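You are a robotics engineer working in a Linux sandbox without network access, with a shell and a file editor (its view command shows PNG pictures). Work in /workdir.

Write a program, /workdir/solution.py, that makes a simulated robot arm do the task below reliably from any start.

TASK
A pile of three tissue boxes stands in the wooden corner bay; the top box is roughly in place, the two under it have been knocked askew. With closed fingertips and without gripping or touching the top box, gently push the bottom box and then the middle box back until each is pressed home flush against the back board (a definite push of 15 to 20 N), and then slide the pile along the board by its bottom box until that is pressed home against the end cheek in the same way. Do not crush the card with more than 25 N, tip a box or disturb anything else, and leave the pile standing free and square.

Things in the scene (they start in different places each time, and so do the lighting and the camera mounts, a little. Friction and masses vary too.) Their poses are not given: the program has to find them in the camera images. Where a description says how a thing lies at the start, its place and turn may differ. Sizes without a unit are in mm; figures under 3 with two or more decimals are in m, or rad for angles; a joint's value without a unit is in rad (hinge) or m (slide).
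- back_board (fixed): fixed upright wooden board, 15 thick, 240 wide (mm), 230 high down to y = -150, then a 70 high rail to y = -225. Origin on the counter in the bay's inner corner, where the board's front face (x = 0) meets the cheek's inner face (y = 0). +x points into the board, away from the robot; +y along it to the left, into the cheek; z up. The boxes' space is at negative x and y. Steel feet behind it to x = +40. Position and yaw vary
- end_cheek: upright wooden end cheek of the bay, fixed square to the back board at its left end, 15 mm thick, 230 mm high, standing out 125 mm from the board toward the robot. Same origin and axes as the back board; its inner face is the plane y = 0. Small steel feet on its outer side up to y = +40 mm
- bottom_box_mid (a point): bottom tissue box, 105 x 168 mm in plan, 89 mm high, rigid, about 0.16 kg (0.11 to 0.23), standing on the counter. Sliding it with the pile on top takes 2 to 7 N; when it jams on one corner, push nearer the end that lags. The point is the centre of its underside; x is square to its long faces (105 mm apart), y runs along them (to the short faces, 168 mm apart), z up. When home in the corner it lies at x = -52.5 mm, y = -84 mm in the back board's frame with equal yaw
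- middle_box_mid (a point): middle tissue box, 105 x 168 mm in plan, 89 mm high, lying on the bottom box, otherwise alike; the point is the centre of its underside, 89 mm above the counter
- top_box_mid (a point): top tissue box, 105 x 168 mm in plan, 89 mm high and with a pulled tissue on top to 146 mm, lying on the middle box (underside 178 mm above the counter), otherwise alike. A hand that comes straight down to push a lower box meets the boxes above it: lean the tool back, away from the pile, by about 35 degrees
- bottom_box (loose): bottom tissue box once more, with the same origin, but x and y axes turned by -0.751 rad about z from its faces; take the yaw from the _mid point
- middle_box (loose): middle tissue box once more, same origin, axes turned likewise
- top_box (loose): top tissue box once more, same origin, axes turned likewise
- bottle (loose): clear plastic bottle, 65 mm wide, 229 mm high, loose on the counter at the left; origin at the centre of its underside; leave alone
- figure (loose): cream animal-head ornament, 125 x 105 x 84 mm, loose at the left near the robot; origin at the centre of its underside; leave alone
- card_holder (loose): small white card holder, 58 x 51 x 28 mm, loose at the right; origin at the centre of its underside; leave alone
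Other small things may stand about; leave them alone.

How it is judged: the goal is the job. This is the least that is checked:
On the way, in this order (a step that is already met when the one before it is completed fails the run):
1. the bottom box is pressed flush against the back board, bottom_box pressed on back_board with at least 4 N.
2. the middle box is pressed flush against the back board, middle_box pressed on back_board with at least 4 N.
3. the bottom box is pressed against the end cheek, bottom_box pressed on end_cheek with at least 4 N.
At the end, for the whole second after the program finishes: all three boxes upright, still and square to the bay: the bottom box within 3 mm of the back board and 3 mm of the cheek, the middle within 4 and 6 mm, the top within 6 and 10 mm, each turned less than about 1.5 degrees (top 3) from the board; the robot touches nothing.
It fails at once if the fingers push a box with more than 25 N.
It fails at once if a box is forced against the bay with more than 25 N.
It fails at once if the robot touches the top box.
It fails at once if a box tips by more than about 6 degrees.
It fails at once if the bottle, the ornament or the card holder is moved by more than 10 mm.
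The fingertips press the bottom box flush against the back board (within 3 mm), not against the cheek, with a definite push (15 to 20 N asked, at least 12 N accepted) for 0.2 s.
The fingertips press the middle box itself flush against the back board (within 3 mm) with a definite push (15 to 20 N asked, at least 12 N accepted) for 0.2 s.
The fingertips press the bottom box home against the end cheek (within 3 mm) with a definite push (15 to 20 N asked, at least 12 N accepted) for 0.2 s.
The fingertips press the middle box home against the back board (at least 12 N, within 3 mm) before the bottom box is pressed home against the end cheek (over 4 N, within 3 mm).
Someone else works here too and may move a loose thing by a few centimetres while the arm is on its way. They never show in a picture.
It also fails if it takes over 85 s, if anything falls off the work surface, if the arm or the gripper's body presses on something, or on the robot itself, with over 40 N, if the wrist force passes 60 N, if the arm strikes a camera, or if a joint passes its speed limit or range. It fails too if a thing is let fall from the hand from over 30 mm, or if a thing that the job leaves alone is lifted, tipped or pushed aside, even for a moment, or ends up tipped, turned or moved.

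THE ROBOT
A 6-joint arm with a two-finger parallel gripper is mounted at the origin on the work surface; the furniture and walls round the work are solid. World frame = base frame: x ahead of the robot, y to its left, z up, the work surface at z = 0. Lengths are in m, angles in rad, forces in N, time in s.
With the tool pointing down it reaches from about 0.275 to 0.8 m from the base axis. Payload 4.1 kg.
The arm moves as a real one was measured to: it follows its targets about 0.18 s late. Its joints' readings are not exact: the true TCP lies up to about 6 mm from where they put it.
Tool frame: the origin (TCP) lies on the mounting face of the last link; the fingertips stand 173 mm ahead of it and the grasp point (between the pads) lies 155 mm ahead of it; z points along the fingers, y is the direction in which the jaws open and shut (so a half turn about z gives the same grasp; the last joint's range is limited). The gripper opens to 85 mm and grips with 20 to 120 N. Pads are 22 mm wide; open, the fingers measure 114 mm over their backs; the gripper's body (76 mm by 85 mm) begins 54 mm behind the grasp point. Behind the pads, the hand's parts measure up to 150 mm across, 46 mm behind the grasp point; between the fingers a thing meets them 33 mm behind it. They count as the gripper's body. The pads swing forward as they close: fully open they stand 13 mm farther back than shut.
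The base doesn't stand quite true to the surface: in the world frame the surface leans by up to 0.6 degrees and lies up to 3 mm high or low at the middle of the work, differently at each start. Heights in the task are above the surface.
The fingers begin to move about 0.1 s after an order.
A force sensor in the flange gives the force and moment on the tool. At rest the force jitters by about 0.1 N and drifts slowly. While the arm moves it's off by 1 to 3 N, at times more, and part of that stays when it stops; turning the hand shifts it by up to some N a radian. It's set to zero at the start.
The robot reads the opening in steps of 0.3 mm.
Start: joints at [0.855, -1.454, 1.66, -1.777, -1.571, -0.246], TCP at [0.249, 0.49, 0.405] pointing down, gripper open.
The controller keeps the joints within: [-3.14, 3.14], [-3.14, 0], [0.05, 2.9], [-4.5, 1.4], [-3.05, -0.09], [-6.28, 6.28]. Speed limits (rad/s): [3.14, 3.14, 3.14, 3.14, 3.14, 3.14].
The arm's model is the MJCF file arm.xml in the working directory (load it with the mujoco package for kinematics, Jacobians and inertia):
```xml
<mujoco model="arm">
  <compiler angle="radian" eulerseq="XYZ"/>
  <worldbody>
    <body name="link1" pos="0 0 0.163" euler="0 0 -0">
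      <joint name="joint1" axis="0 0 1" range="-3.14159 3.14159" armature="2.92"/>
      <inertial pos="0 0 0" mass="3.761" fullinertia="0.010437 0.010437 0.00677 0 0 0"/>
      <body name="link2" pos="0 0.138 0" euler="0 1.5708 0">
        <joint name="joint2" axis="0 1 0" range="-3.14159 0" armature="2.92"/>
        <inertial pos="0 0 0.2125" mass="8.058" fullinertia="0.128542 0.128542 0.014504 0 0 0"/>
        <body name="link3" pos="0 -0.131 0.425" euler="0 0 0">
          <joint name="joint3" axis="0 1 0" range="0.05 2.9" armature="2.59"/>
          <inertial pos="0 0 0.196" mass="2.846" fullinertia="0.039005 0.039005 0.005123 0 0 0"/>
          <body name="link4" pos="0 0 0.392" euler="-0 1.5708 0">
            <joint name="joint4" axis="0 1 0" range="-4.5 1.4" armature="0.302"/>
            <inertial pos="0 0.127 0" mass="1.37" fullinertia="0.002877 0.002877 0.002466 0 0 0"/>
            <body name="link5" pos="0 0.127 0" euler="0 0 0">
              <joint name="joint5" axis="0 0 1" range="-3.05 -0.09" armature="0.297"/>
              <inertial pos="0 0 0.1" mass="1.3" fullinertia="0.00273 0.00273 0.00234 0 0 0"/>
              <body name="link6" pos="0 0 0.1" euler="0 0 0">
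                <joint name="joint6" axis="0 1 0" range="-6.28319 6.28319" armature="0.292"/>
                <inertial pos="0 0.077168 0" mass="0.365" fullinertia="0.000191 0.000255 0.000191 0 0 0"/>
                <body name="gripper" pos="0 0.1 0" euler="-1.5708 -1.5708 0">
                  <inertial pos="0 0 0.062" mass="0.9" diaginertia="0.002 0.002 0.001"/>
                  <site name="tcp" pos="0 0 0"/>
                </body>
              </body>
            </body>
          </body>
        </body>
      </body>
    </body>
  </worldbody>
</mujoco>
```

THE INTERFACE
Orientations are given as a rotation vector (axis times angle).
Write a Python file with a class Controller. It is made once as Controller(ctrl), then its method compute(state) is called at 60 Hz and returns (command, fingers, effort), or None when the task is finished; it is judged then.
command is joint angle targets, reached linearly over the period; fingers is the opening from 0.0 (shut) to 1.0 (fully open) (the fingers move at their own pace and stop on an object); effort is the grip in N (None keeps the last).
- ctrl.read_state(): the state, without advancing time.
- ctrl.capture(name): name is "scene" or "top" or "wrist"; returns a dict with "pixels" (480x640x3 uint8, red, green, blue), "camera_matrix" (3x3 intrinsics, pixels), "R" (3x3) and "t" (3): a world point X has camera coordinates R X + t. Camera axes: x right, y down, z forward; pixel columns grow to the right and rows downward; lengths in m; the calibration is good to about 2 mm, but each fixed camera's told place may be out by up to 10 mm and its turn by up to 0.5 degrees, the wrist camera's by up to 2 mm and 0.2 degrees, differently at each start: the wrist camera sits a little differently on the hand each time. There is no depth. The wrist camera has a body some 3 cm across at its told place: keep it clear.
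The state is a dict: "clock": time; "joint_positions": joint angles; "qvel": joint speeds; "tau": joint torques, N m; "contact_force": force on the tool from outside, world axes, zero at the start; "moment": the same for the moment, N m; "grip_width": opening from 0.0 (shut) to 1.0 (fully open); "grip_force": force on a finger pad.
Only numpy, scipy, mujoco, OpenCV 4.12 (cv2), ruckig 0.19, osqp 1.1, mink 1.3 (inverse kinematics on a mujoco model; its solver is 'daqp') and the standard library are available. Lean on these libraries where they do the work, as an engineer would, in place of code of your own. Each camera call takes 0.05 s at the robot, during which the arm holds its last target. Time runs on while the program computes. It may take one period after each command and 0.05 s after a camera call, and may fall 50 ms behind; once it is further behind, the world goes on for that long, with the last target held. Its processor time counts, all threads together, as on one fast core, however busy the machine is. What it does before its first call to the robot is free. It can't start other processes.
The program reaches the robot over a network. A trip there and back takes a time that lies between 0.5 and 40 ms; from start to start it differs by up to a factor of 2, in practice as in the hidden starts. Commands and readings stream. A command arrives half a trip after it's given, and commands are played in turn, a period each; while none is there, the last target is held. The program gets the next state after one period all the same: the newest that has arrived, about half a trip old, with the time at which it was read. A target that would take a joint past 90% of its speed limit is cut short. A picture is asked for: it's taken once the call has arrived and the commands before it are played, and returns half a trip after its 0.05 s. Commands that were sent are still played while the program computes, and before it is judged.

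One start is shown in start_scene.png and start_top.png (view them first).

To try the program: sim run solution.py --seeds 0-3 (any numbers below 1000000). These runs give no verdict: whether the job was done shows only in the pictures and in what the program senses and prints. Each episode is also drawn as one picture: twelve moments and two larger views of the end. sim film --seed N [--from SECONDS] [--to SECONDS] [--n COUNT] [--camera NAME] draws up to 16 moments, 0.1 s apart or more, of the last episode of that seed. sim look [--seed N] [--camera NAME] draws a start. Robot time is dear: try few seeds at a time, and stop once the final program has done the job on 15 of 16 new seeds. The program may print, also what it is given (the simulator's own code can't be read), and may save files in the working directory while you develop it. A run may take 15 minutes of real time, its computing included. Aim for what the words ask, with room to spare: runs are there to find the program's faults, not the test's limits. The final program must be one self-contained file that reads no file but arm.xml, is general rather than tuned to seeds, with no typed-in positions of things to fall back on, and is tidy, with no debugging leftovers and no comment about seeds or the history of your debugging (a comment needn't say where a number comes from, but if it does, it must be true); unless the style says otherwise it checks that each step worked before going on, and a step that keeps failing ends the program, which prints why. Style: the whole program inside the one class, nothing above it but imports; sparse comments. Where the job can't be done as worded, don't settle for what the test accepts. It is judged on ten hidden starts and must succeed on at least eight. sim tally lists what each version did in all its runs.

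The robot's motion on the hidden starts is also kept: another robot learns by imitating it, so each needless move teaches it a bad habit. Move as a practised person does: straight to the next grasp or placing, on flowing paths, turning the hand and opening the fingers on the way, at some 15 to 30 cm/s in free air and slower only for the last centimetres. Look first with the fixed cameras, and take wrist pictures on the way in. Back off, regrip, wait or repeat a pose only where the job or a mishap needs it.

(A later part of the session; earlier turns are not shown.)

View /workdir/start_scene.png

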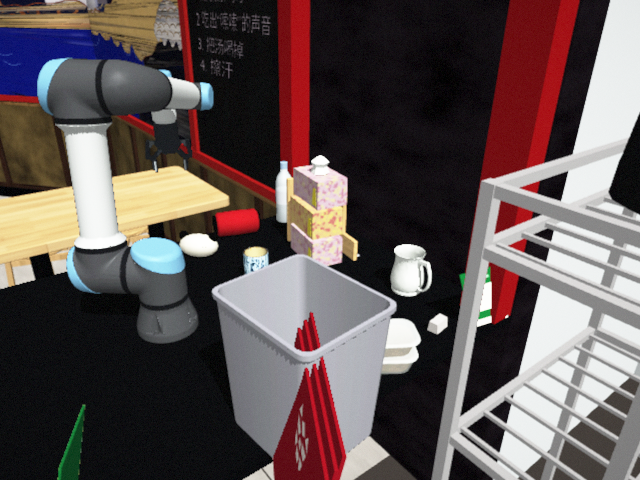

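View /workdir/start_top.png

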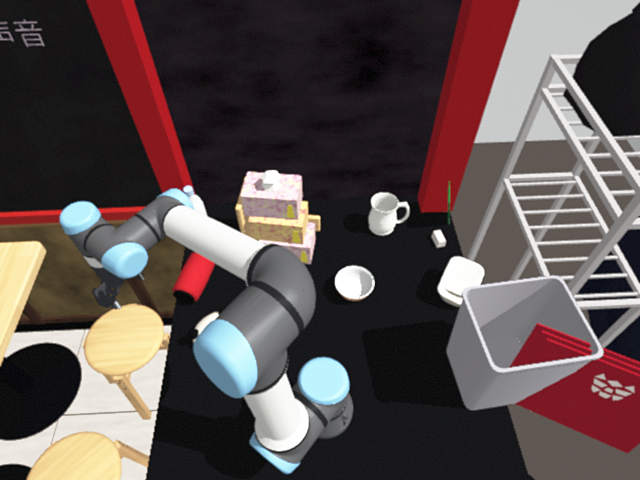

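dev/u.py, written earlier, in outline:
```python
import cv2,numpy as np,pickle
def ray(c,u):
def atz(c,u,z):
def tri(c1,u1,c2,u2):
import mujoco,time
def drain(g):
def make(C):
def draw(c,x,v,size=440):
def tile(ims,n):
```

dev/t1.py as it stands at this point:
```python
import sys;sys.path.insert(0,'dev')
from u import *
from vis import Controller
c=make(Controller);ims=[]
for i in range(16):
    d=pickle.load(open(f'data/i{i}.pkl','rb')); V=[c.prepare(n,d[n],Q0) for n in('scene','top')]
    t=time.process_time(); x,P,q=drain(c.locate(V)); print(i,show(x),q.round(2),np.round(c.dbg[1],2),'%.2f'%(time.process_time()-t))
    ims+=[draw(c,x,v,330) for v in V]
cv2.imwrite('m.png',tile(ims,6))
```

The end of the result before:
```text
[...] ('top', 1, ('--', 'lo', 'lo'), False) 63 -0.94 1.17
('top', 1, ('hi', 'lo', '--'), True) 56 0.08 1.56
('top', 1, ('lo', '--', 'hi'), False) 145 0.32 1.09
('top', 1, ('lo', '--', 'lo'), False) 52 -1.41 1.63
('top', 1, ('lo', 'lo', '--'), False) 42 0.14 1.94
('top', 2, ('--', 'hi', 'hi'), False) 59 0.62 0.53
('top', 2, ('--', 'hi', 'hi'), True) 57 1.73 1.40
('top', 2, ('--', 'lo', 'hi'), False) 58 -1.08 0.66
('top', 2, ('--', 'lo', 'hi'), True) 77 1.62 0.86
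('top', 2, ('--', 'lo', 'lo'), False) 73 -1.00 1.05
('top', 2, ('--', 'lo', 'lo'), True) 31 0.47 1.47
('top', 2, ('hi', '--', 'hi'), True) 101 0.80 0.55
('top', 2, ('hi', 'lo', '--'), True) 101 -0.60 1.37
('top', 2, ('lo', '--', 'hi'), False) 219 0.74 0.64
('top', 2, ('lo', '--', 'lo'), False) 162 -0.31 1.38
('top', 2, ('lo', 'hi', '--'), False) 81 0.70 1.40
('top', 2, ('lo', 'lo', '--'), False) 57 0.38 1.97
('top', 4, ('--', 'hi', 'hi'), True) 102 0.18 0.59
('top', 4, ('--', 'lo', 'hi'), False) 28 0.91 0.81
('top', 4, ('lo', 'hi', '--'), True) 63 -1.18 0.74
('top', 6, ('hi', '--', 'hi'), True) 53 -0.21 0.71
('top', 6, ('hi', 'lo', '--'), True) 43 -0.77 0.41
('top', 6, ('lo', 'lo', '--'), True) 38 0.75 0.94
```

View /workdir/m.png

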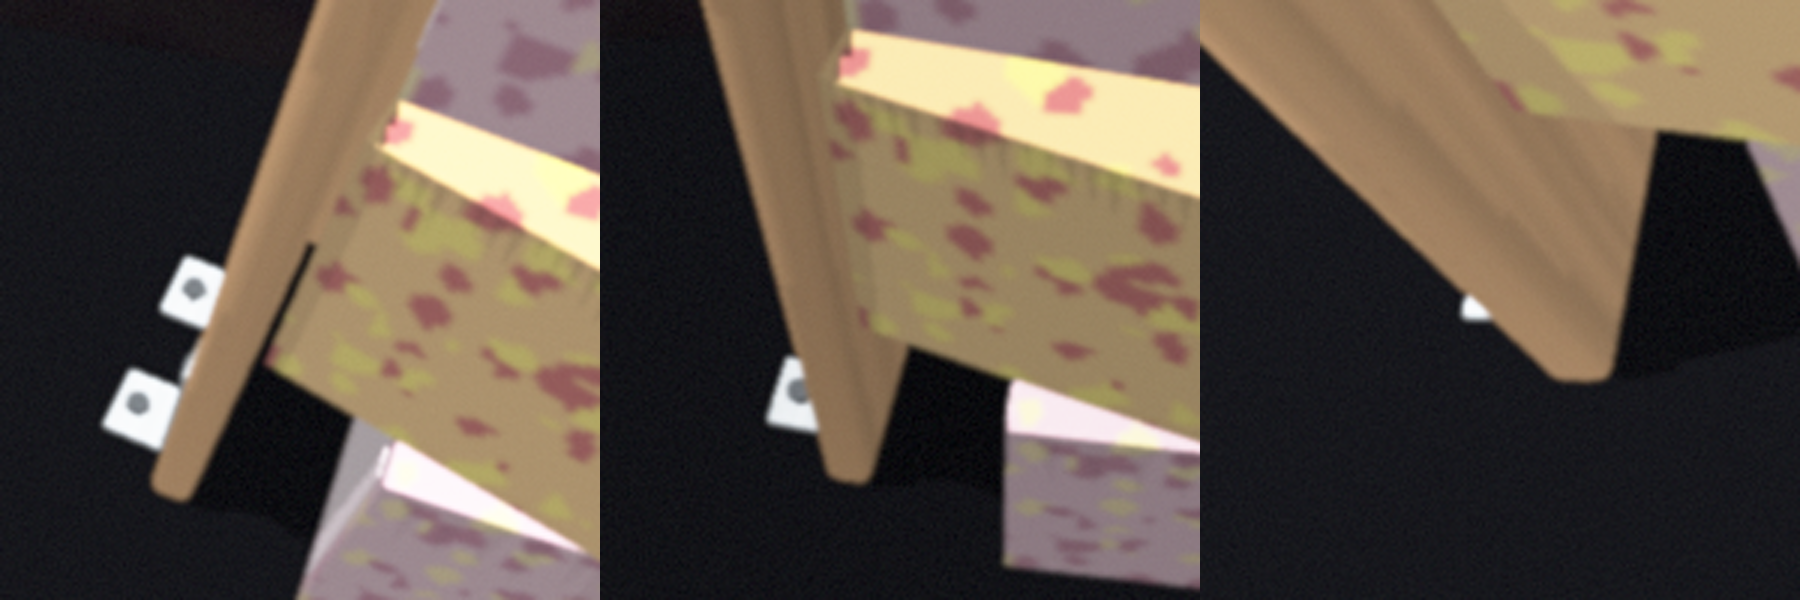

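```bash
cd /workdir; cat > dev/col.py <<'E'
import sys;sys.path.insert(0,'dev')
from u import *
from scipy.spatial.transform import Rotation as Rot
x=open('arm.xml').read()
def add(j,g):
    global x
    i=x.index('/>',x.index(j))+2; x=x[:i]+g+x[i:]
cap=lambda n,a,r:f'<geom name="r_{n}" type="capsule" fromto="{a}" size="{r}"/>'
cyl=lambda n,a,r:f'<geom name="r_{n}" type="cylinder" fromto="{a}" size="{r}"/>'
box=lambda n,z0,z1,a,b:f'<geom name="r_{n}" type="box" pos="0 0 {(z0+z1)/2}" size="{a} {b} {(z1-z0)/2}"/>'
add('name="joint2"',cap('upper','0 0 0 0 0 .425',.06))
add('name="joint3"',cap('fore','0 0 0 0 0 .392',.045)+cyl('w1','0 -.06 .392 0 .08 .392',.043))
add('name="joint5"',cyl('w2','0 0 -.06 0 0 .055',.043))
add('name="joint6"',cyl('w3','0 -.06 0 0 .1 0',.043))
add('name="tcp"',box('body',0,.101,.038,.0425)+box('knuck',.06,.105,.014,.066)+box('link',.1,.133,.0195,.036)+box('pad',.13,.165,.011,.014)+'<geom name="r_cam" type="box" pos=".0731 .0058 .0319" size=".016 .016 .016"/>')
env='''<geom name="mug" type="cylinder" pos=".635 -.243 .067" size=".057 .067"/><geom name="can" type="cylinder" pos=".33 .10 .045" size=".04 .045"/>
<geom name="bowl" type="cylinder" pos=".372 -.11 .028" size=".064 .028"/><geom name="bin" type="box" pos=".05 -.49 .15" size=".15 .15 .155"/>
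<geom name="table" type="box" pos=".5 0 -.05" size=".4 .6 .05"/><geom name="wall" type="box" pos=".81 0 .5" size=".05 .6 .5"/><geom name="bottle" type="cylinder" pos=".61 .39 .115" size=".06 .115"/>
<body mocap="true"><geom name="cheek" type="box" pos="-.0625 .0075 .115" size=".0625 .0075 .115"/><geom name="board" type="box" pos=".0075 -.0675 .115" size=".0075 .0825 .115"/><geom name="rail" type="box" pos=".0075 -.1875 .035" size=".0075 .0375 .035"/></body>'''
for n in('bot','mid','top'): env+=f'<body mocap="true"><geom name="{n}" type="box" pos="0 0 .0445" size=".0525 .084 .0445"/></body>'
x=x.replace('</worldbody>',env+'</worldbody>')
m=mujoco.MjModel.from_xml_string(x);d=mujoco.MjData(m)
names=[m.geom(i).name for i in range(m.ngeom)]
RG=[i for i,n in enumerate(names) if n[:2]=='r_'];EG=[i for i,n in enumerate(names) if n[:2]!='r_']
def Rz(a): return Rot.from_euler('z',a).as_matrix()
def place(bay,boxes):
    qz=lambda a:[np.cos(a/2),0,0,np.sin(a/2)]
    d.mocap_pos[0]=[*bay[:2],0];d.mocap_quat[0]=qz(bay[2])
    for i,b in enumerate(boxes): d.mocap_pos[i+1]=d.mocap_pos[0]+Rz(bay[2])@[b[0],b[1],.089*i];d.mocap_quat[i+1]=qz(bay[2]+b[2])
def ik(p,R):
    d.qpos[:]=[-.2,-1.5,2,-2.3,-1.57,-.2]
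    for _ in range(40):
        mujoco.mj_kinematics(m,d);mujoco.mj_comPos(m,d);Rc=d.site_xmat[0].reshape(3,3);pc=d.site_xpos[0]+.173*Rc[:,2]
        J=np.zeros((6,6));mujoco.mj_jac(m,d,J[:3],J[3:],pc,m.site_bodyid[0])
        d.qpos[:]+=np.clip(np.linalg.solve(J,np.r_[p-pc,Rot.from_matrix(R@Rc.T).as_rotvec()]),-.2,.2)
def clear(W,skip=()):
    mujoco.mj_kinematics(m,d)
    for e in EG:
        for r in RG:
            if (names[e],names[r]) in skip: continue
            v=mujoco.mj_geomDistance(m,d,e,r,.3,None)*1e3
            if v<W.get(names[e],(999,))[0]: W[names[e]]=(round(v),names[r][2:])
if __name__=='__main__':
  bays=[(a,b,np.radians(c)) for a in(.62,.70) for b in(.095,.18,.27) for c in(-15,2)]
  def test(lab,cases,az,lean,roll):
    W={};Q=[]
    for bay in bays:
        for tip,boxes in cases:
            place(bay,boxes); ik(d.mocap_pos[0]+Rz(bay[2])@tip,Rz(bay[2])@Rot.from_euler('ZXY',[az,roll,-lean],degrees=True).as_matrix()@np.diag([1,-1,-1])); clear(W,[('bot','r_pad')]);Q.append(d.qpos.copy())
    print(lab,az,lean,roll,{k:v for k,v in W.items() if v[0]<60},np.min(Q,0)[[2,4]],np.max(Q,0)[[2,4]])
  H=[-.0525,-.084,0]
  for lean in(35,38,41,44): test('front',[([-.18,-.14,.035],[H]*3),([-.113,-.13,.035],[[-.0525,-.13,0],[-.065,-.095,-.14],H])],0,lean,0)
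  for az,lean,roll in((90,38,0),(90,38,-20),(90,38,-30),(90,35,-30),(80,38,-25),(75,40,-20),(70,40,-20),(65,42,-15),(60,42,0)):
    test('side',[([-.06,-.265,.035],[[-.0525,-.15,0],H,H]),([-.06,-.176,.035],[H]*3)],az,lean,roll)
E
python dev/col.py
```

```text
front 0 35 0 {'can': (-18, 'link'), 'bowl': (-1, 'pad'), 'table': (0, 'link'), 'wall': (0, 'link'), 'cheek': (0, 'pad'), 'board': (0, 'link'), 'bot': (0, 'body'), 'mid': (-6, 'body'), 'top': (0, 'body')} [ 2.241 -1.884] [ 2.783 -1.191]
front 0 38 0 {'can': (-22, 'body'), 'bowl': (-2, 'pad'), 'table': (0, 'body'), 'wall': (0, 'cam'), 'cheek': (0, 'link'), 'board': (0, 'knuck'), 'bot': (17, 'link'), 'mid': (-1, 'body'), 'top': (0, 'cam')} [ 2.261 -1.919] [ 2.813 -1.147]
front 0 41 0 {'can': (-26, 'body'), 'bowl': (-4, 'link'), 'table': (0, 'pad'), 'wall': (0, 'pad'), 'cheek': (0, 'pad'), 'board': (0, 'link'), 'bot': (0, 'link'), 'mid': (0, 'knuck'), 'top': (0, 'knuck')} [ 2.278 -1.955] [ 2.839 -1.101]
front 0 44 0 {'can': (-30, 'body'), 'bowl': (-6, 'link'), 'table': (0, 'body'), 'wall': (0, 'knuck'), 'board': (0, 'pad'), 'bot': (22, 'link'), 'mid': (0, 'body'), 'top': (0, 'cam')} [ 2.292 -1.991] [ 2.861 -1.052]
side 90 38 0 {'mug': (-66, 'body'), 'bowl': (12, 'body'), 'bin': (23, 'w1'), 'table': (0, 'knuck'), 'wall': (0, 'cam'), 'cheek': (0, 'pad'), 'board': (43, 'link'), 'rail': (0, 'pad'), 'bot': (0, 'cam'), 'mid': (0, 'pad'), 'top': (0, 'knuck')} [ 1.303 -1.113] [ 2.207 -0.909]
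side 90 38 -20 {'mug': (-82, 'body'), 'can': (43, 'knuck'), 'bowl': (-4, 'body'), 'bin': (-13, 'w1'), 'table': (0, 'link'), 'wall': (0, 'knuck'), 'cheek': (0, 'knuck'), 'board': (54, 'link'), 'rail': (0, 'link'), 'bot': (0, 'knuck'), 'mid': (0, 'body'), 'top': (0, 'cam')} [ 1.58  -0.919] [ 2.443 -0.834]
side 90 38 -30 {'mug': (-87, 'body'), 'can': (30, 'knuck'), 'bowl': (-15, 'knuck'), 'bin': (3, 'w1'), 'table': (0, 'pad'), 'wall': (0, 'link'), 'cheek': (0, 'knuck'), 'board': (59, 'pad'), 'rail': (0, 'pad'), 'bot': (0, 'link'), 'mid': (0, 'body'), 'top': (0, 'knuck')} [ 1.693 -0.868] [ 2.548 -0.751]
side 90 35 -30 {'mug': (-84, 'body'), 'can': (29, 'knuck'), 'bowl': (-13, 'knuck'), 'bin': (14, 'w1'), 'table': (0, 'link'), 'wall': (0, 'link'), 'cheek': (0, 'link'), 'board': (58, 'pad'), 'rail': (0, 'pad'), 'bot': (0, 'knuck'), 'mid': (0, 'pad'), 'top': (15, 'cam')} [ 1.731 -0.932] [ 2.557 -0.789]
side 80 38 -25 {'mug': (-82, 'body'), 'can': (27, 'w2'), 'bowl': (-9, 'body'), 'bin': (22, 'w1'), 'table': (0, 'link'), 'wall': (0, 'pad'), 'cheek': (0, 'link'), 'board': (57, 'pad'), 'rail': (0, 'pad'), 'bot': (0, 'knuck'), 'mid': (0, 'link'), 'top': (0, 'body')} [ 1.766 -0.969] [ 2.574 -0.796]
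side 75 40 -20 {'mug': (-81, 'body'), 'can': (29, 'knuck'), 'bowl': (-7, 'body'), 'bin': (19, 'w1'), 'table': (0, 'cam'), 'wall': (0, 'pad'), 'board': (0, 'knuck'), 'rail': (0, 'link'), 'bot': (0, 'link'), 'mid': (0, 'body'), 'top': (0, 'body')} [ 1.75  -0.963] [ 2.562 -0.804]
side 70 40 -20 {'mug': (-76, 'body'), 'can': (21, 'w2'), 'bowl': (-7, 'body'), 'bin': (16, 'w1'), 'table': (0, 'link'), 'wall': (0, 'body'), 'cheek': (0, 'cam'), 'board': (0, 'knuck'), 'rail': (0, 'pad'), 'bot': (0, 'link'), 'mid': (0, 'pad'), 'top': (0, 'body')} [ 1.809 -1.02 ] [ 2.594 -0.804]
side 65 42 -15 {'mug': (-74, 'body'), 'can': (23, 'w2'), 'bowl': (-5, 'body'), 'bin': (17, 'w1'), 'table': (0, 'pad'), 'wall': (0, 'link'), 'cheek': (0, 'pad'), 'board': (0, 'pad'), 'rail': (0, 'pad'), 'bot': (0, 'knuck'), 'mid': (0, 'body'), 'top': (0, 'knuck')} [ 1.796 -1.003] [ 2.588 -0.801]
side 60 42 0 {'mug': (-71, 'body'), 'can': (44, 'knuck'), 'bowl': (7, 'body'), 'bin': (1, 'w1'), 'table': (0, 'pad'), 'wall': (0, 'body'), 'cheek': (0, 'link'), 'board': (0, 'knuck'), 'rail': (0, 'pad'), 'bot': (1, 'link'), 'mid': (0, 'knuck'), 'top': (18, 'cam')} [ 1.66 -0.93] [ 2.495 -0.838]
```

```bash
cd /workdir; sim film --seed 0 --from 0.9 --to 1.9 --n 4 --camera top;  python -c "
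import sys;sys.path.insert(0,'dev')
from u import *
P,L=pickle.load(open('data/p0.pkl','rb'))
def cyl(im,c,p,r,h,o,s):
  for z in (0,h):
    a=np.linspace(0,6.28,40);X=np.c_[p[0]+r*np.cos(a),p[1]+r*np.sin(a),a*0+z]@c['R'].T+c['t'];u=(X/X[:,2:])@c['camera_matrix'].T
    for q in u: cv2.circle(im,tuple(np.int32((q[:2]-o)*s)),1,(0,0,255),-1)
o=[]
for i,of,s in((2,(440,330),3),(14,(220,220),6),(0,(220,220),6)):
  c=P[i][2];im=cv2.warpAffine(c['pixels'][...,::-1],np.array([[s,0,-of[0]*s],[0,s,-of[1]*s]],float),(600,600),flags=cv2.INTER_CUBIC);cyl(im,c,(.33,.10),.037,.085,of,s);o.append(im)
cv2.imwrite('m.png',np.hstack(o))
"
```

View /workdir/m.png

```text
picture: /workdir/pics/part_0_0.png
```

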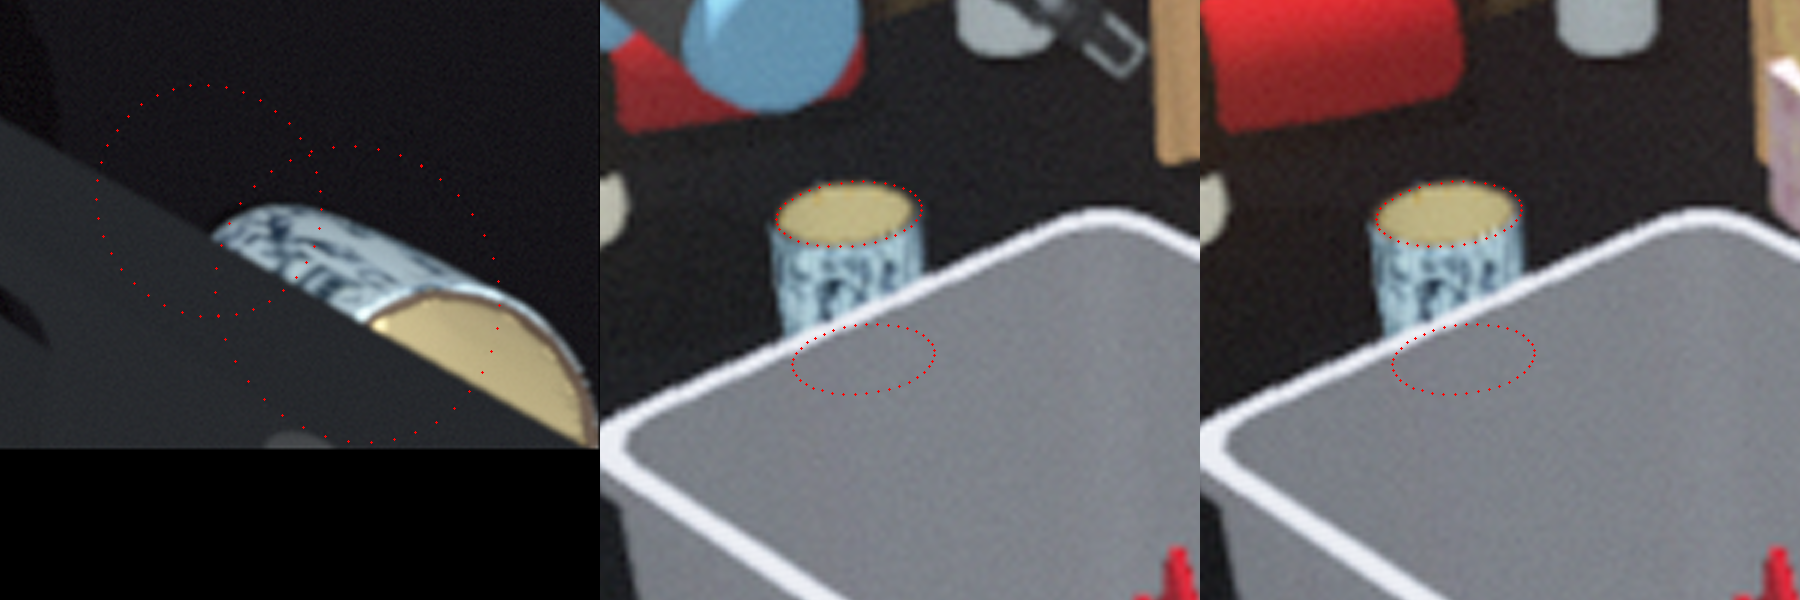

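```bash
cd /workdir; python -c "
import sys;sys.path.insert(0,'dev')
from u import *
from scipy.optimize import least_squares
P,L=pickle.load(open('data/p0.pkl','rb'))
W=[(440+a/3,330+b/3) for a,b in((368,322),(400,298),(450,290),(500,302),(550,340),(585,390))]
S=[(220+a/6,220+b/6) for a,b in((176,217),(322,211),(250,182),(248,247))]
f=lambda p:[np.linalg.norm(atz(c,u,p[2])[:2]-p[:2])-p[3] for c,U in((P[2][2],W),(P[0][2],S)) for u in U]
r=least_squares(f,[.31,.06,.1,.037]);print(r.x,r.fun)
for i in (0,3,4,5,6,7,8,10,11):
  d=pickle.load(open(f'data/i{i}.pkl','rb'));t=d['top'];g=t['pixels'].min(2)>110
  n,l,st,ce=cv2.connectedComponentsWithStats(g.astype('uint8'))
  print(i,[(atz(t,c,.05 if c[1]>250 else .075)[:2],s[2:4]) for s,c in zip(st,ce) if s[4]>500 and 320<c[0]<420 and 190<c[1]<320])
"
python - <<'E'
s=open('/workdir/dev/col.py').read()
a=s.index("def clear");b=s.index("if __name__")
s=s[:a]+'''def surf(i):
    z=m.geom_size[i];t=m.geom_type[i];g=np.linspace(-1,1,7)
    if t==6:
        p=np.array(np.meshgrid(g,g,g)).reshape(3,-1).T;return p[np.abs(p).max(1)>.99]*z
    a=np.linspace(0,6.283,17)[:-1];return np.array([[r*z[0]*np.cos(k),r*z[0]*np.sin(k),h*z[1]] for k in a for h in np.linspace(-1,1,15) for r in((1,.5) if abs(h)>.99 else (1,))])
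SP={r:surf(r) for r in RG}
def clear(W,skip=(),tag=None):
    mujoco.mj_kinematics(m,d)
    for r in RG:
        p=SP[r]@d.geom_xmat[r].reshape(3,3).T+d.geom_xpos[r]
        for e in EG:
            if (names[e],names[r]) in skip: continue
            l=(p-d.geom_xpos[e])@d.geom_xmat[e].reshape(3,3);z=m.geom_size[e]
            q=np.abs(l)-z if m.geom_type[e]==6 else np.c_[np.hypot(l[:,0],l[:,1])-z[0],np.abs(l[:,2])-z[1]]
            v=1e3*(np.linalg.norm(np.maximum(q,0),axis=1)+np.minimum(q.max(1),0)).min()
            if v<W.get(names[e],(999,))[0]: W[names[e]]=(round(v),names[r][2:])
'''+s[b:]
s=s.replace('pos=".33 .10 .045" size=".04 .045"','pos=".312 .068 .05" size=".038 .05"')
s=s.replace("bays=[(a,b,np.radians(c)) for a in(.62,.70) for b in(.095,.18,.27) for c in(-15,2)]","bays=[(a,b,np.radians(c)) for a,b,c in eval(sys.argv[1])]")
open('/workdir/dev/col.py','w').write(s)
E
for b in "[(.62,.10,-15)]" "[(.62,.16,-15)]" "[(.63,.21,-5)]" "[(.66,.10,-1)]" "[(.668,.10,-11.7)]" "[(.70,.13,-3)]"; do echo $b; python dev/col.py "$b" | sed -E "s/'(table|rail|board|bot|cheek|wall)': \([^)]*\),? ?//g"; done
```

```text
[0.312 0.073 0.101 0.035] [-0.     0.001  0.    -0.001 -0.002 -0.002 -0.001  0.003  0.002  0.001]
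0 [(array([ 0.632, -0.248]), array([42, 45], dtype=int32)), (array([ 0.374, -0.118]), array([41, 35], dtype=int32))]
3 [(array([ 0.629, -0.248]), array([41, 44], dtype=int32)), (array([ 0.367, -0.119]), array([41, 35], dtype=int32))]
4 [(array([ 0.609, -0.243]), array([41, 44], dtype=int32)), (array([ 0.355, -0.113]), array([41, 35], dtype=int32))]
5 [(array([ 0.555, -0.049]), array([640, 480], dtype=int32)), (array([ 0.612, -0.246]), array([39, 43], dtype=int32)), (array([ 0.361, -0.116]), array([40, 33], dtype=int32))]
6 [(array([ 0.634, -0.243]), array([41, 43], dtype=int32)), (array([ 0.373, -0.114]), array([40, 34], dtype=int32))]
7 [(array([ 0.545, -0.056]), array([640, 480], dtype=int32)), (array([ 0.636, -0.24 ]), array([41, 44], dtype=int32)), (array([ 0.373, -0.111]), array([41, 34], dtype=int32))]
8 [(array([ 0.627, -0.249]), array([40, 44], dtype=int32)), (array([ 0.369, -0.12 ]), array([40, 34], dtype=int32))]
10 [(array([ 0.62 , -0.241]), array([41, 44], dtype=int32)), (array([ 0.366, -0.111]), array([40, 35], dtype=int32))]
11 [(array([ 0.607, -0.239]), array([41, 44], dtype=int32))]
[(.62,.10,-15)]
front 0 35 0 {'can': (-11, 'body'), 'bowl': (29, 'knuck'), 'mid': (-4, 'body'), 'top': (7, 'cam')} [ 2.598 -1.558] [ 2.781 -1.529]
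front 0 38 0 {'can': (-13, 'body'), 'bowl': (26, 'knuck'), 'mid': (0, 'body'), 'top': (15, 'cam')} [ 2.624 -1.556] [ 2.81  -1.523]
front 0 41 0 {'can': (-16, 'body'), 'bowl': (23, 'knuck'), 'mid': (3, 'body'), 'top': (23, 'cam')} [ 2.647 -1.554] [ 2.836 -1.518]
front 0 44 0 {'can': (-18, 'body'), 'bowl': (20, 'knuck'), 'mid': (7, 'body'), 'top': (31, 'cam')} [ 2.666 -1.553] [ 2.857 -1.511]
side 90 38 0 {'mug': (40, 'knuck'), 'bowl': (24, 'body'), 'bin': (25, 'w1'), 'mid': (18, 'cam'), 'top': (15, 'cam')} [ 1.972 -1.03 ] [ 2.052 -0.976]
side 90 38 -20 {'bowl': (-1, 'knuck'), 'bin': (-7, 'w1'), 'mid': (15, 'cam'), 'top': (15, 'cam')} [ 2.207 -0.863] [ 2.293 -0.837]
side 90 38 -30 {'bowl': (-10, 'knuck'), 'bin': (8, 'w1'), 'mid': (17, 'link'), 'top': (20, 'cam')} [ 2.312 -0.763] [ 2.4   -0.752]
side 90 35 -30 {'bowl': (-7, 'knuck'), 'bin': (18, 'w1'), 'mid': (15, 'cam'), 'top': (15, 'cam')} [ 2.337 -0.794] [ 2.416 -0.792]
side 80 38 -25 {'bowl': (-8, 'knuck'), 'bin': (26, 'w1'), 'mid': (9, 'cam'), 'top': (7, 'cam')} [ 2.365 -0.807] [ 2.438 -0.796]
side 75 40 -20 {'bowl': (-3, 'knuck'), 'bin': (23, 'w1'), 'mid': (9, 'cam'), 'top': (8, 'cam')} [ 2.351 -0.813] [ 2.425 -0.805]
side 70 40 -20 {'bowl': (-3, 'knuck'), 'bin': (36, 'w1'), 'mid': (5, 'cam'), 'top': (5, 'cam')} [ 2.399 -0.829] [ 2.465 -0.804]
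side 65 42 -15 {'bowl': (1, 'body'), 'bin': (33, 'w1'), 'mid': (7, 'cam'), 'top': (6, 'cam')} [ 2.389 -0.822] [ 2.457 -0.801]
side 60 42 0 {'bowl': (7, 'body'), 'bin': (5, 'w1'), 'mid': (4, 'body'), 'top': (18, 'cam')} [ 2.272 -0.848] [ 2.352 -0.838]
[(.62,.16,-15)]
front 0 35 0 {'can': (-17, 'body'), 'mid': (-4, 'body'), 'top': (7, 'cam')} [ 2.561 -1.671] [ 2.73  -1.667]
front 0 38 0 {'can': (-19, 'body'), 'mid': (0, 'body'), 'top': (15, 'cam')} [ 2.585 -1.683] [ 2.754 -1.678]
front 0 41 0 {'can': (-23, 'body'), 'mid': (3, 'body'), 'top': (23, 'cam')} [ 2.605 -1.696] [ 2.775 -1.69 ]
front 0 44 0 {'can': (-27, 'body'), 'mid': (7, 'body'), 'top': (31, 'cam')} [ 2.622 -1.71 ] [ 2.79  -1.701]
side 90 38 0 {'bowl': (12, 'link'), 'bin': (56, 'w1'), 'mid': (18, 'cam'), 'top': (15, 'cam')} [ 2.07  -0.999] [ 2.124 -0.949]
side 90 38 -20 {'bowl': (-4, 'body'), 'bin': (34, 'w1'), 'mid': (15, 'cam'), 'top': (15, 'cam')} [ 2.307 -0.847] [ 2.363 -0.834]
side 90 38 -30 {'bowl': (-15, 'knuck'), 'bin': (52, 'w1'), 'mid': (17, 'link'), 'top': (20, 'cam')} [ 2.414 -0.762] [ 2.468 -0.753]
side 90 35 -30 {'bowl': (-13, 'knuck'), 'mid': (15, 'cam'), 'top': (15, 'cam')} [ 2.435 -0.812] [ 2.478 -0.789]
side 80 38 -25 {'bowl': (-9, 'body'), 'mid': (9, 'cam'), 'top': (7, 'cam')} [ 2.46  -0.833] [ 2.496 -0.797]
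side 75 40 -20 {'bowl': (-7, 'body'), 'mid': (9, 'cam'), 'top': (8, 'cam')} [ 2.446 -0.836] [ 2.484 -0.805]
side 70 40 -20 {'bowl': (-7, 'body'), 'mid': (5, 'cam'), 'top': (5, 'cam')} [ 2.49  -0.864] [ 2.517 -0.813]
side 65 42 -15 {'bowl': (-5, 'body'), 'mid': (7, 'cam'), 'top': (6, 'cam')} [ 2.481 -0.854] [ 2.511 -0.807]
side 60 42 0 {'bowl': (4, 'link'), 'bin': (49, 'w1'), 'mid': (4, 'body'), 'top': (18, 'cam')} [ 2.369 -0.847] [ 2.416 -0.839]
[(.63,.21,-5)]
front 0 35 0 {'can': (0, 'body'), 'mid': (-4, 'body'), 'top': (7, 'cam')} [ 2.497 -1.571] [ 2.679 -1.55 ]
front 0 38 0 {'can': (-5, 'body'), 'mid': (0, 'body'), 'top': (15, 'cam')} [ 2.523 -1.571] [ 2.706 -1.547]
front 0 41 0 {'can': (-10, 'body'), 'mid': (3, 'body'), 'top': (23, 'cam')} [ 2.545 -1.571] [ 2.73  -1.545]
front 0 44 0 {'can': (-14, 'body'), 'mid': (7, 'body'), 'top': (31, 'cam')} [ 2.564 -1.571] [ 2.75  -1.542]
side 90 38 0 {'mug': (26, 'body'), 'bowl': (48, 'knuck'), 'mid': (18, 'cam'), 'top': (15, 'cam')} [ 1.881 -1.012] [ 1.955 -0.965]
side 90 38 -20 {'mug': (59, 'body'), 'bowl': (27, 'knuck'), 'mid': (15, 'cam'), 'top': (15, 'cam')} [ 2.124 -0.851] [ 2.2   -0.834]
side 90 38 -30 {'bowl': (15, 'knuck'), 'mid': (17, 'link'), 'top': (20, 'cam')} [ 2.232 -0.755] [ 2.307 -0.755]
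side 90 35 -30 {'bowl': (15, 'knuck'), 'mid': (15, 'cam'), 'top': (15, 'cam')} [ 2.255 -0.801] [ 2.321 -0.789]
side 80 38 -25 {'bowl': (15, 'knuck'), 'mid': (9, 'cam'), 'top': (7, 'cam')} [ 2.281 -0.818] [ 2.342 -0.796]
side 75 40 -20 {'bowl': (19, 'knuck'), 'mid': (9, 'cam'), 'top': (8, 'cam')} [ 2.267 -0.822] [ 2.33  -0.804]
side 70 40 -20 {'bowl': (20, 'knuck'), 'mid': (5, 'cam'), 'top': (5, 'cam')} [ 2.313 -0.844] [ 2.367 -0.809]
side 65 42 -15 {'bowl': (24, 'body'), 'mid': (7, 'cam'), 'top': (6, 'cam')} [ 2.304 -0.835] [ 2.36  -0.804]
side 60 42 0 {'bowl': (33, 'body'), 'mid': (4, 'body'), 'top': (18, 'cam')} [ 2.19  -0.841] [ 2.259 -0.841]
[(.66,.10,-1)]
front 0 35 0 {'can': (37, 'w2'), 'bowl': (11, 'link'), 'mid': (-4, 'body'), 'top': (7, 'cam')} [ 2.435 -1.346] [ 2.621 -1.284]
front 0 38 0 {'can': (25, 'w2'), 'bowl': (9, 'link'), 'mid': (0, 'body'), 'top': (15, 'cam')} [ 2.464 -1.322] [ 2.652 -1.251]
front 0 41 0 {'can': (15, 'w2'), 'bowl': (6, 'link'), 'mid': (3, 'body'), 'top': (23, 'cam')} [ 2.49  -1.297] [ 2.681 -1.216]
front 0 44 0 {'can': (4, 'w2'), 'bowl': (4, 'link'), 'mid': (7, 'body'), 'top': (31, 'cam')} [ 2.513 -1.272] [ 2.706 -1.181]
side 90 38 0 {'mug': (-53, 'body'), 'mid': (18, 'cam'), 'top': (15, 'cam')} [ 1.525 -1.077] [ 1.665 -1.03 ]
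side 90 38 -20 {'mug': (-44, 'body'), 'mid': (15, 'cam'), 'top': (15, 'cam')} [ 1.777 -0.89 ] [ 1.918 -0.86 ]
side 90 38 -30 {'mug': (-36, 'body'), 'bin': (49, 'fore'), 'mid': (17, 'link'), 'top': (20, 'cam')} [ 1.884 -0.782] [ 2.027 -0.759]
side 90 35 -30 {'mug': (-33, 'body'), 'bin': (48, 'w1'), 'mid': (15, 'cam'), 'top': (15, 'cam')} [ 1.918 -0.805] [ 2.055 -0.79 ]
side 80 38 -25 {'mug': (-30, 'knuck'), 'bin': (41, 'w1'), 'mid': (9, 'cam'), 'top': (7, 'cam')} [ 1.951 -0.804] [ 2.084 -0.795]
side 75 40 -20 {'mug': (-36, 'knuck'), 'bin': (45, 'w1'), 'mid': (9, 'cam'), 'top': (8, 'cam')} [ 1.936 -0.814] [ 2.069 -0.804]
side 70 40 -20 {'mug': (-36, 'knuck'), 'bowl': (57, 'knuck'), 'bin': (35, 'w1'), 'mid': (5, 'cam'), 'top': (5, 'cam')} [ 1.991 -0.806] [ 2.119 -0.805]
side 65 42 -15 {'mug': (-40, 'knuck'), 'bowl': (59, 'knuck'), 'bin': (36, 'w1'), 'mid': (7, 'cam'), 'top': (6, 'cam')} [ 1.979 -0.804] [ 2.109 -0.801]
side 60 42 0 {'mug': (-48, 'knuck'), 'mid': (4, 'body'), 'top': (18, 'cam')} [ 1.852 -0.866] [ 1.988 -0.846]
[(.668,.10,-11.7)]
front 0 35 0 {'can': (27, 'body'), 'bowl': (25, 'body'), 'mid': (-4, 'body'), 'top': (7, 'cam')} [ 2.46  -1.522] [ 2.646 -1.491]
front 0 38 0 {'can': (18, 'w2'), 'bowl': (23, 'body'), 'mid': (0, 'body'), 'top': (15, 'cam')} [ 2.487 -1.517] [ 2.675 -1.481]
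front 0 41 0 {'can': (8, 'w2'), 'bowl': (21, 'body'), 'mid': (3, 'body'), 'top': (23, 'cam')} [ 2.51  -1.511] [ 2.7   -1.471]
front 0 44 0 {'can': (1, 'w2'), 'bowl': (18, 'knuck'), 'mid': (7, 'body'), 'top': (31, 'cam')} [ 2.53  -1.506] [ 2.721 -1.461]
side 90 38 0 {'mug': (-25, 'knuck'), 'mid': (18, 'cam'), 'top': (15, 'cam')} [ 1.777 -1.021] [ 1.864 -0.974]
side 90 38 -20 {'mug': (-1, 'knuck'), 'bowl': (45, 'knuck'), 'bin': (27, 'w1'), 'mid': (15, 'cam'), 'top': (15, 'cam')} [ 2.025 -0.855] [ 2.113 -0.836]
side 90 38 -30 {'mug': (10, 'knuck'), 'bowl': (31, 'knuck'), 'bin': (11, 'w1'), 'mid': (17, 'link'), 'top': (20, 'cam')} [ 2.133 -0.757] [ 2.221 -0.753]
side 90 35 -30 {'mug': (12, 'knuck'), 'bowl': (31, 'knuck'), 'bin': (16, 'w1'), 'mid': (15, 'cam'), 'top': (15, 'cam')} [ 2.158 -0.796] [ 2.238 -0.789]
side 80 38 -25 {'mug': (12, 'knuck'), 'bowl': (32, 'knuck'), 'bin': (17, 'w1'), 'mid': (9, 'cam'), 'top': (7, 'cam')} [ 2.185 -0.811] [ 2.26  -0.796]
side 75 40 -20 {'mug': (10, 'knuck'), 'bowl': (36, 'knuck'), 'bin': (18, 'w1'), 'mid': (9, 'cam'), 'top': (8, 'cam')} [ 2.171 -0.816] [ 2.248 -0.804]
side 70 40 -20 {'mug': (15, 'knuck'), 'bowl': (32, 'knuck'), 'bin': (19, 'w1'), 'mid': (5, 'cam'), 'top': (5, 'cam')} [ 2.219 -0.834] [ 2.287 -0.807]
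side 65 42 -15 {'mug': (15, 'knuck'), 'bowl': (32, 'knuck'), 'bin': (18, 'w1'), 'mid': (7, 'cam'), 'top': (6, 'cam')} [ 2.209 -0.826] [ 2.28  -0.803]
side 60 42 0 {'mug': (2, 'knuck'), 'bowl': (44, 'knuck'), 'bin': (25, 'w1'), 'mid': (4, 'body'), 'top': (18, 'cam')} [ 2.092 -0.843] [ 2.174 -0.839]
[(.70,.13,-3)]
front 0 35 0 {'can': (33, 'w2'), 'bowl': (37, 'body'), 'mid': (-4, 'body'), 'top': (7, 'cam')} [ 2.334 -1.437] [ 2.523 -1.394]
front 0 38 0 {'can': (20, 'w2'), 'bowl': (34, 'body'), 'mid': (0, 'body'), 'top': (15, 'cam')} [ 2.362 -1.423] [ 2.552 -1.375]
front 0 41 0 {'can': (5, 'w2'), 'bowl': (32, 'body'), 'mid': (3, 'body'), 'top': (23, 'cam')} [ 2.387 -1.408] [ 2.578 -1.354]
front 0 44 0 {'can': (-9, 'w2'), 'bowl': (29, 'body'), 'mid': (7, 'body'), 'top': (31, 'cam')} [ 2.408 -1.394] [ 2.601 -1.334]
side 90 38 0 {'mug': (-39, 'body'), 'mid': (18, 'cam'), 'top': (15, 'cam')} [ 1.511 -1.036] [ 1.626 -0.993]
side 90 38 -20 {'mug': (-33, 'body'), 'mid': (15, 'cam'), 'top': (15, 'cam')} [ 1.777 -0.862] [ 1.891 -0.841]
side 90 38 -30 {'mug': (-31, 'body'), 'mid': (17, 'link'), 'top': (20, 'cam')} [ 1.889 -0.76 ] [ 2.003 -0.751]
side 90 35 -30 {'mug': (-28, 'body'), 'mid': (15, 'cam'), 'top': (15, 'cam')} [ 1.919 -0.791] [ 2.024 -0.791]
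side 80 38 -25 {'mug': (-30, 'body'), 'mid': (9, 'cam'), 'top': (7, 'cam')} [ 1.949 -0.802] [ 2.05  -0.796]
side 75 40 -20 {'mug': (-32, 'body'), 'mid': (9, 'cam'), 'top': (8, 'cam')} [ 1.934 -0.808] [ 2.036 -0.804]
side 70 40 -20 {'mug': (-27, 'body'), 'mid': (5, 'cam'), 'top': (5, 'cam')} [ 1.986 -0.821] [ 2.081 -0.805]
side 65 42 -15 {'mug': (-27, 'body'), 'mid': (7, 'cam'), 'top': (6, 'cam')} [ 1.975 -0.814] [ 2.072 -0.801]
side 60 42 0 {'mug': (-39, 'knuck'), 'mid': (4, 'body'), 'top': (18, 'cam')} [ 1.85  -0.847] [ 1.958 -0.838]
```

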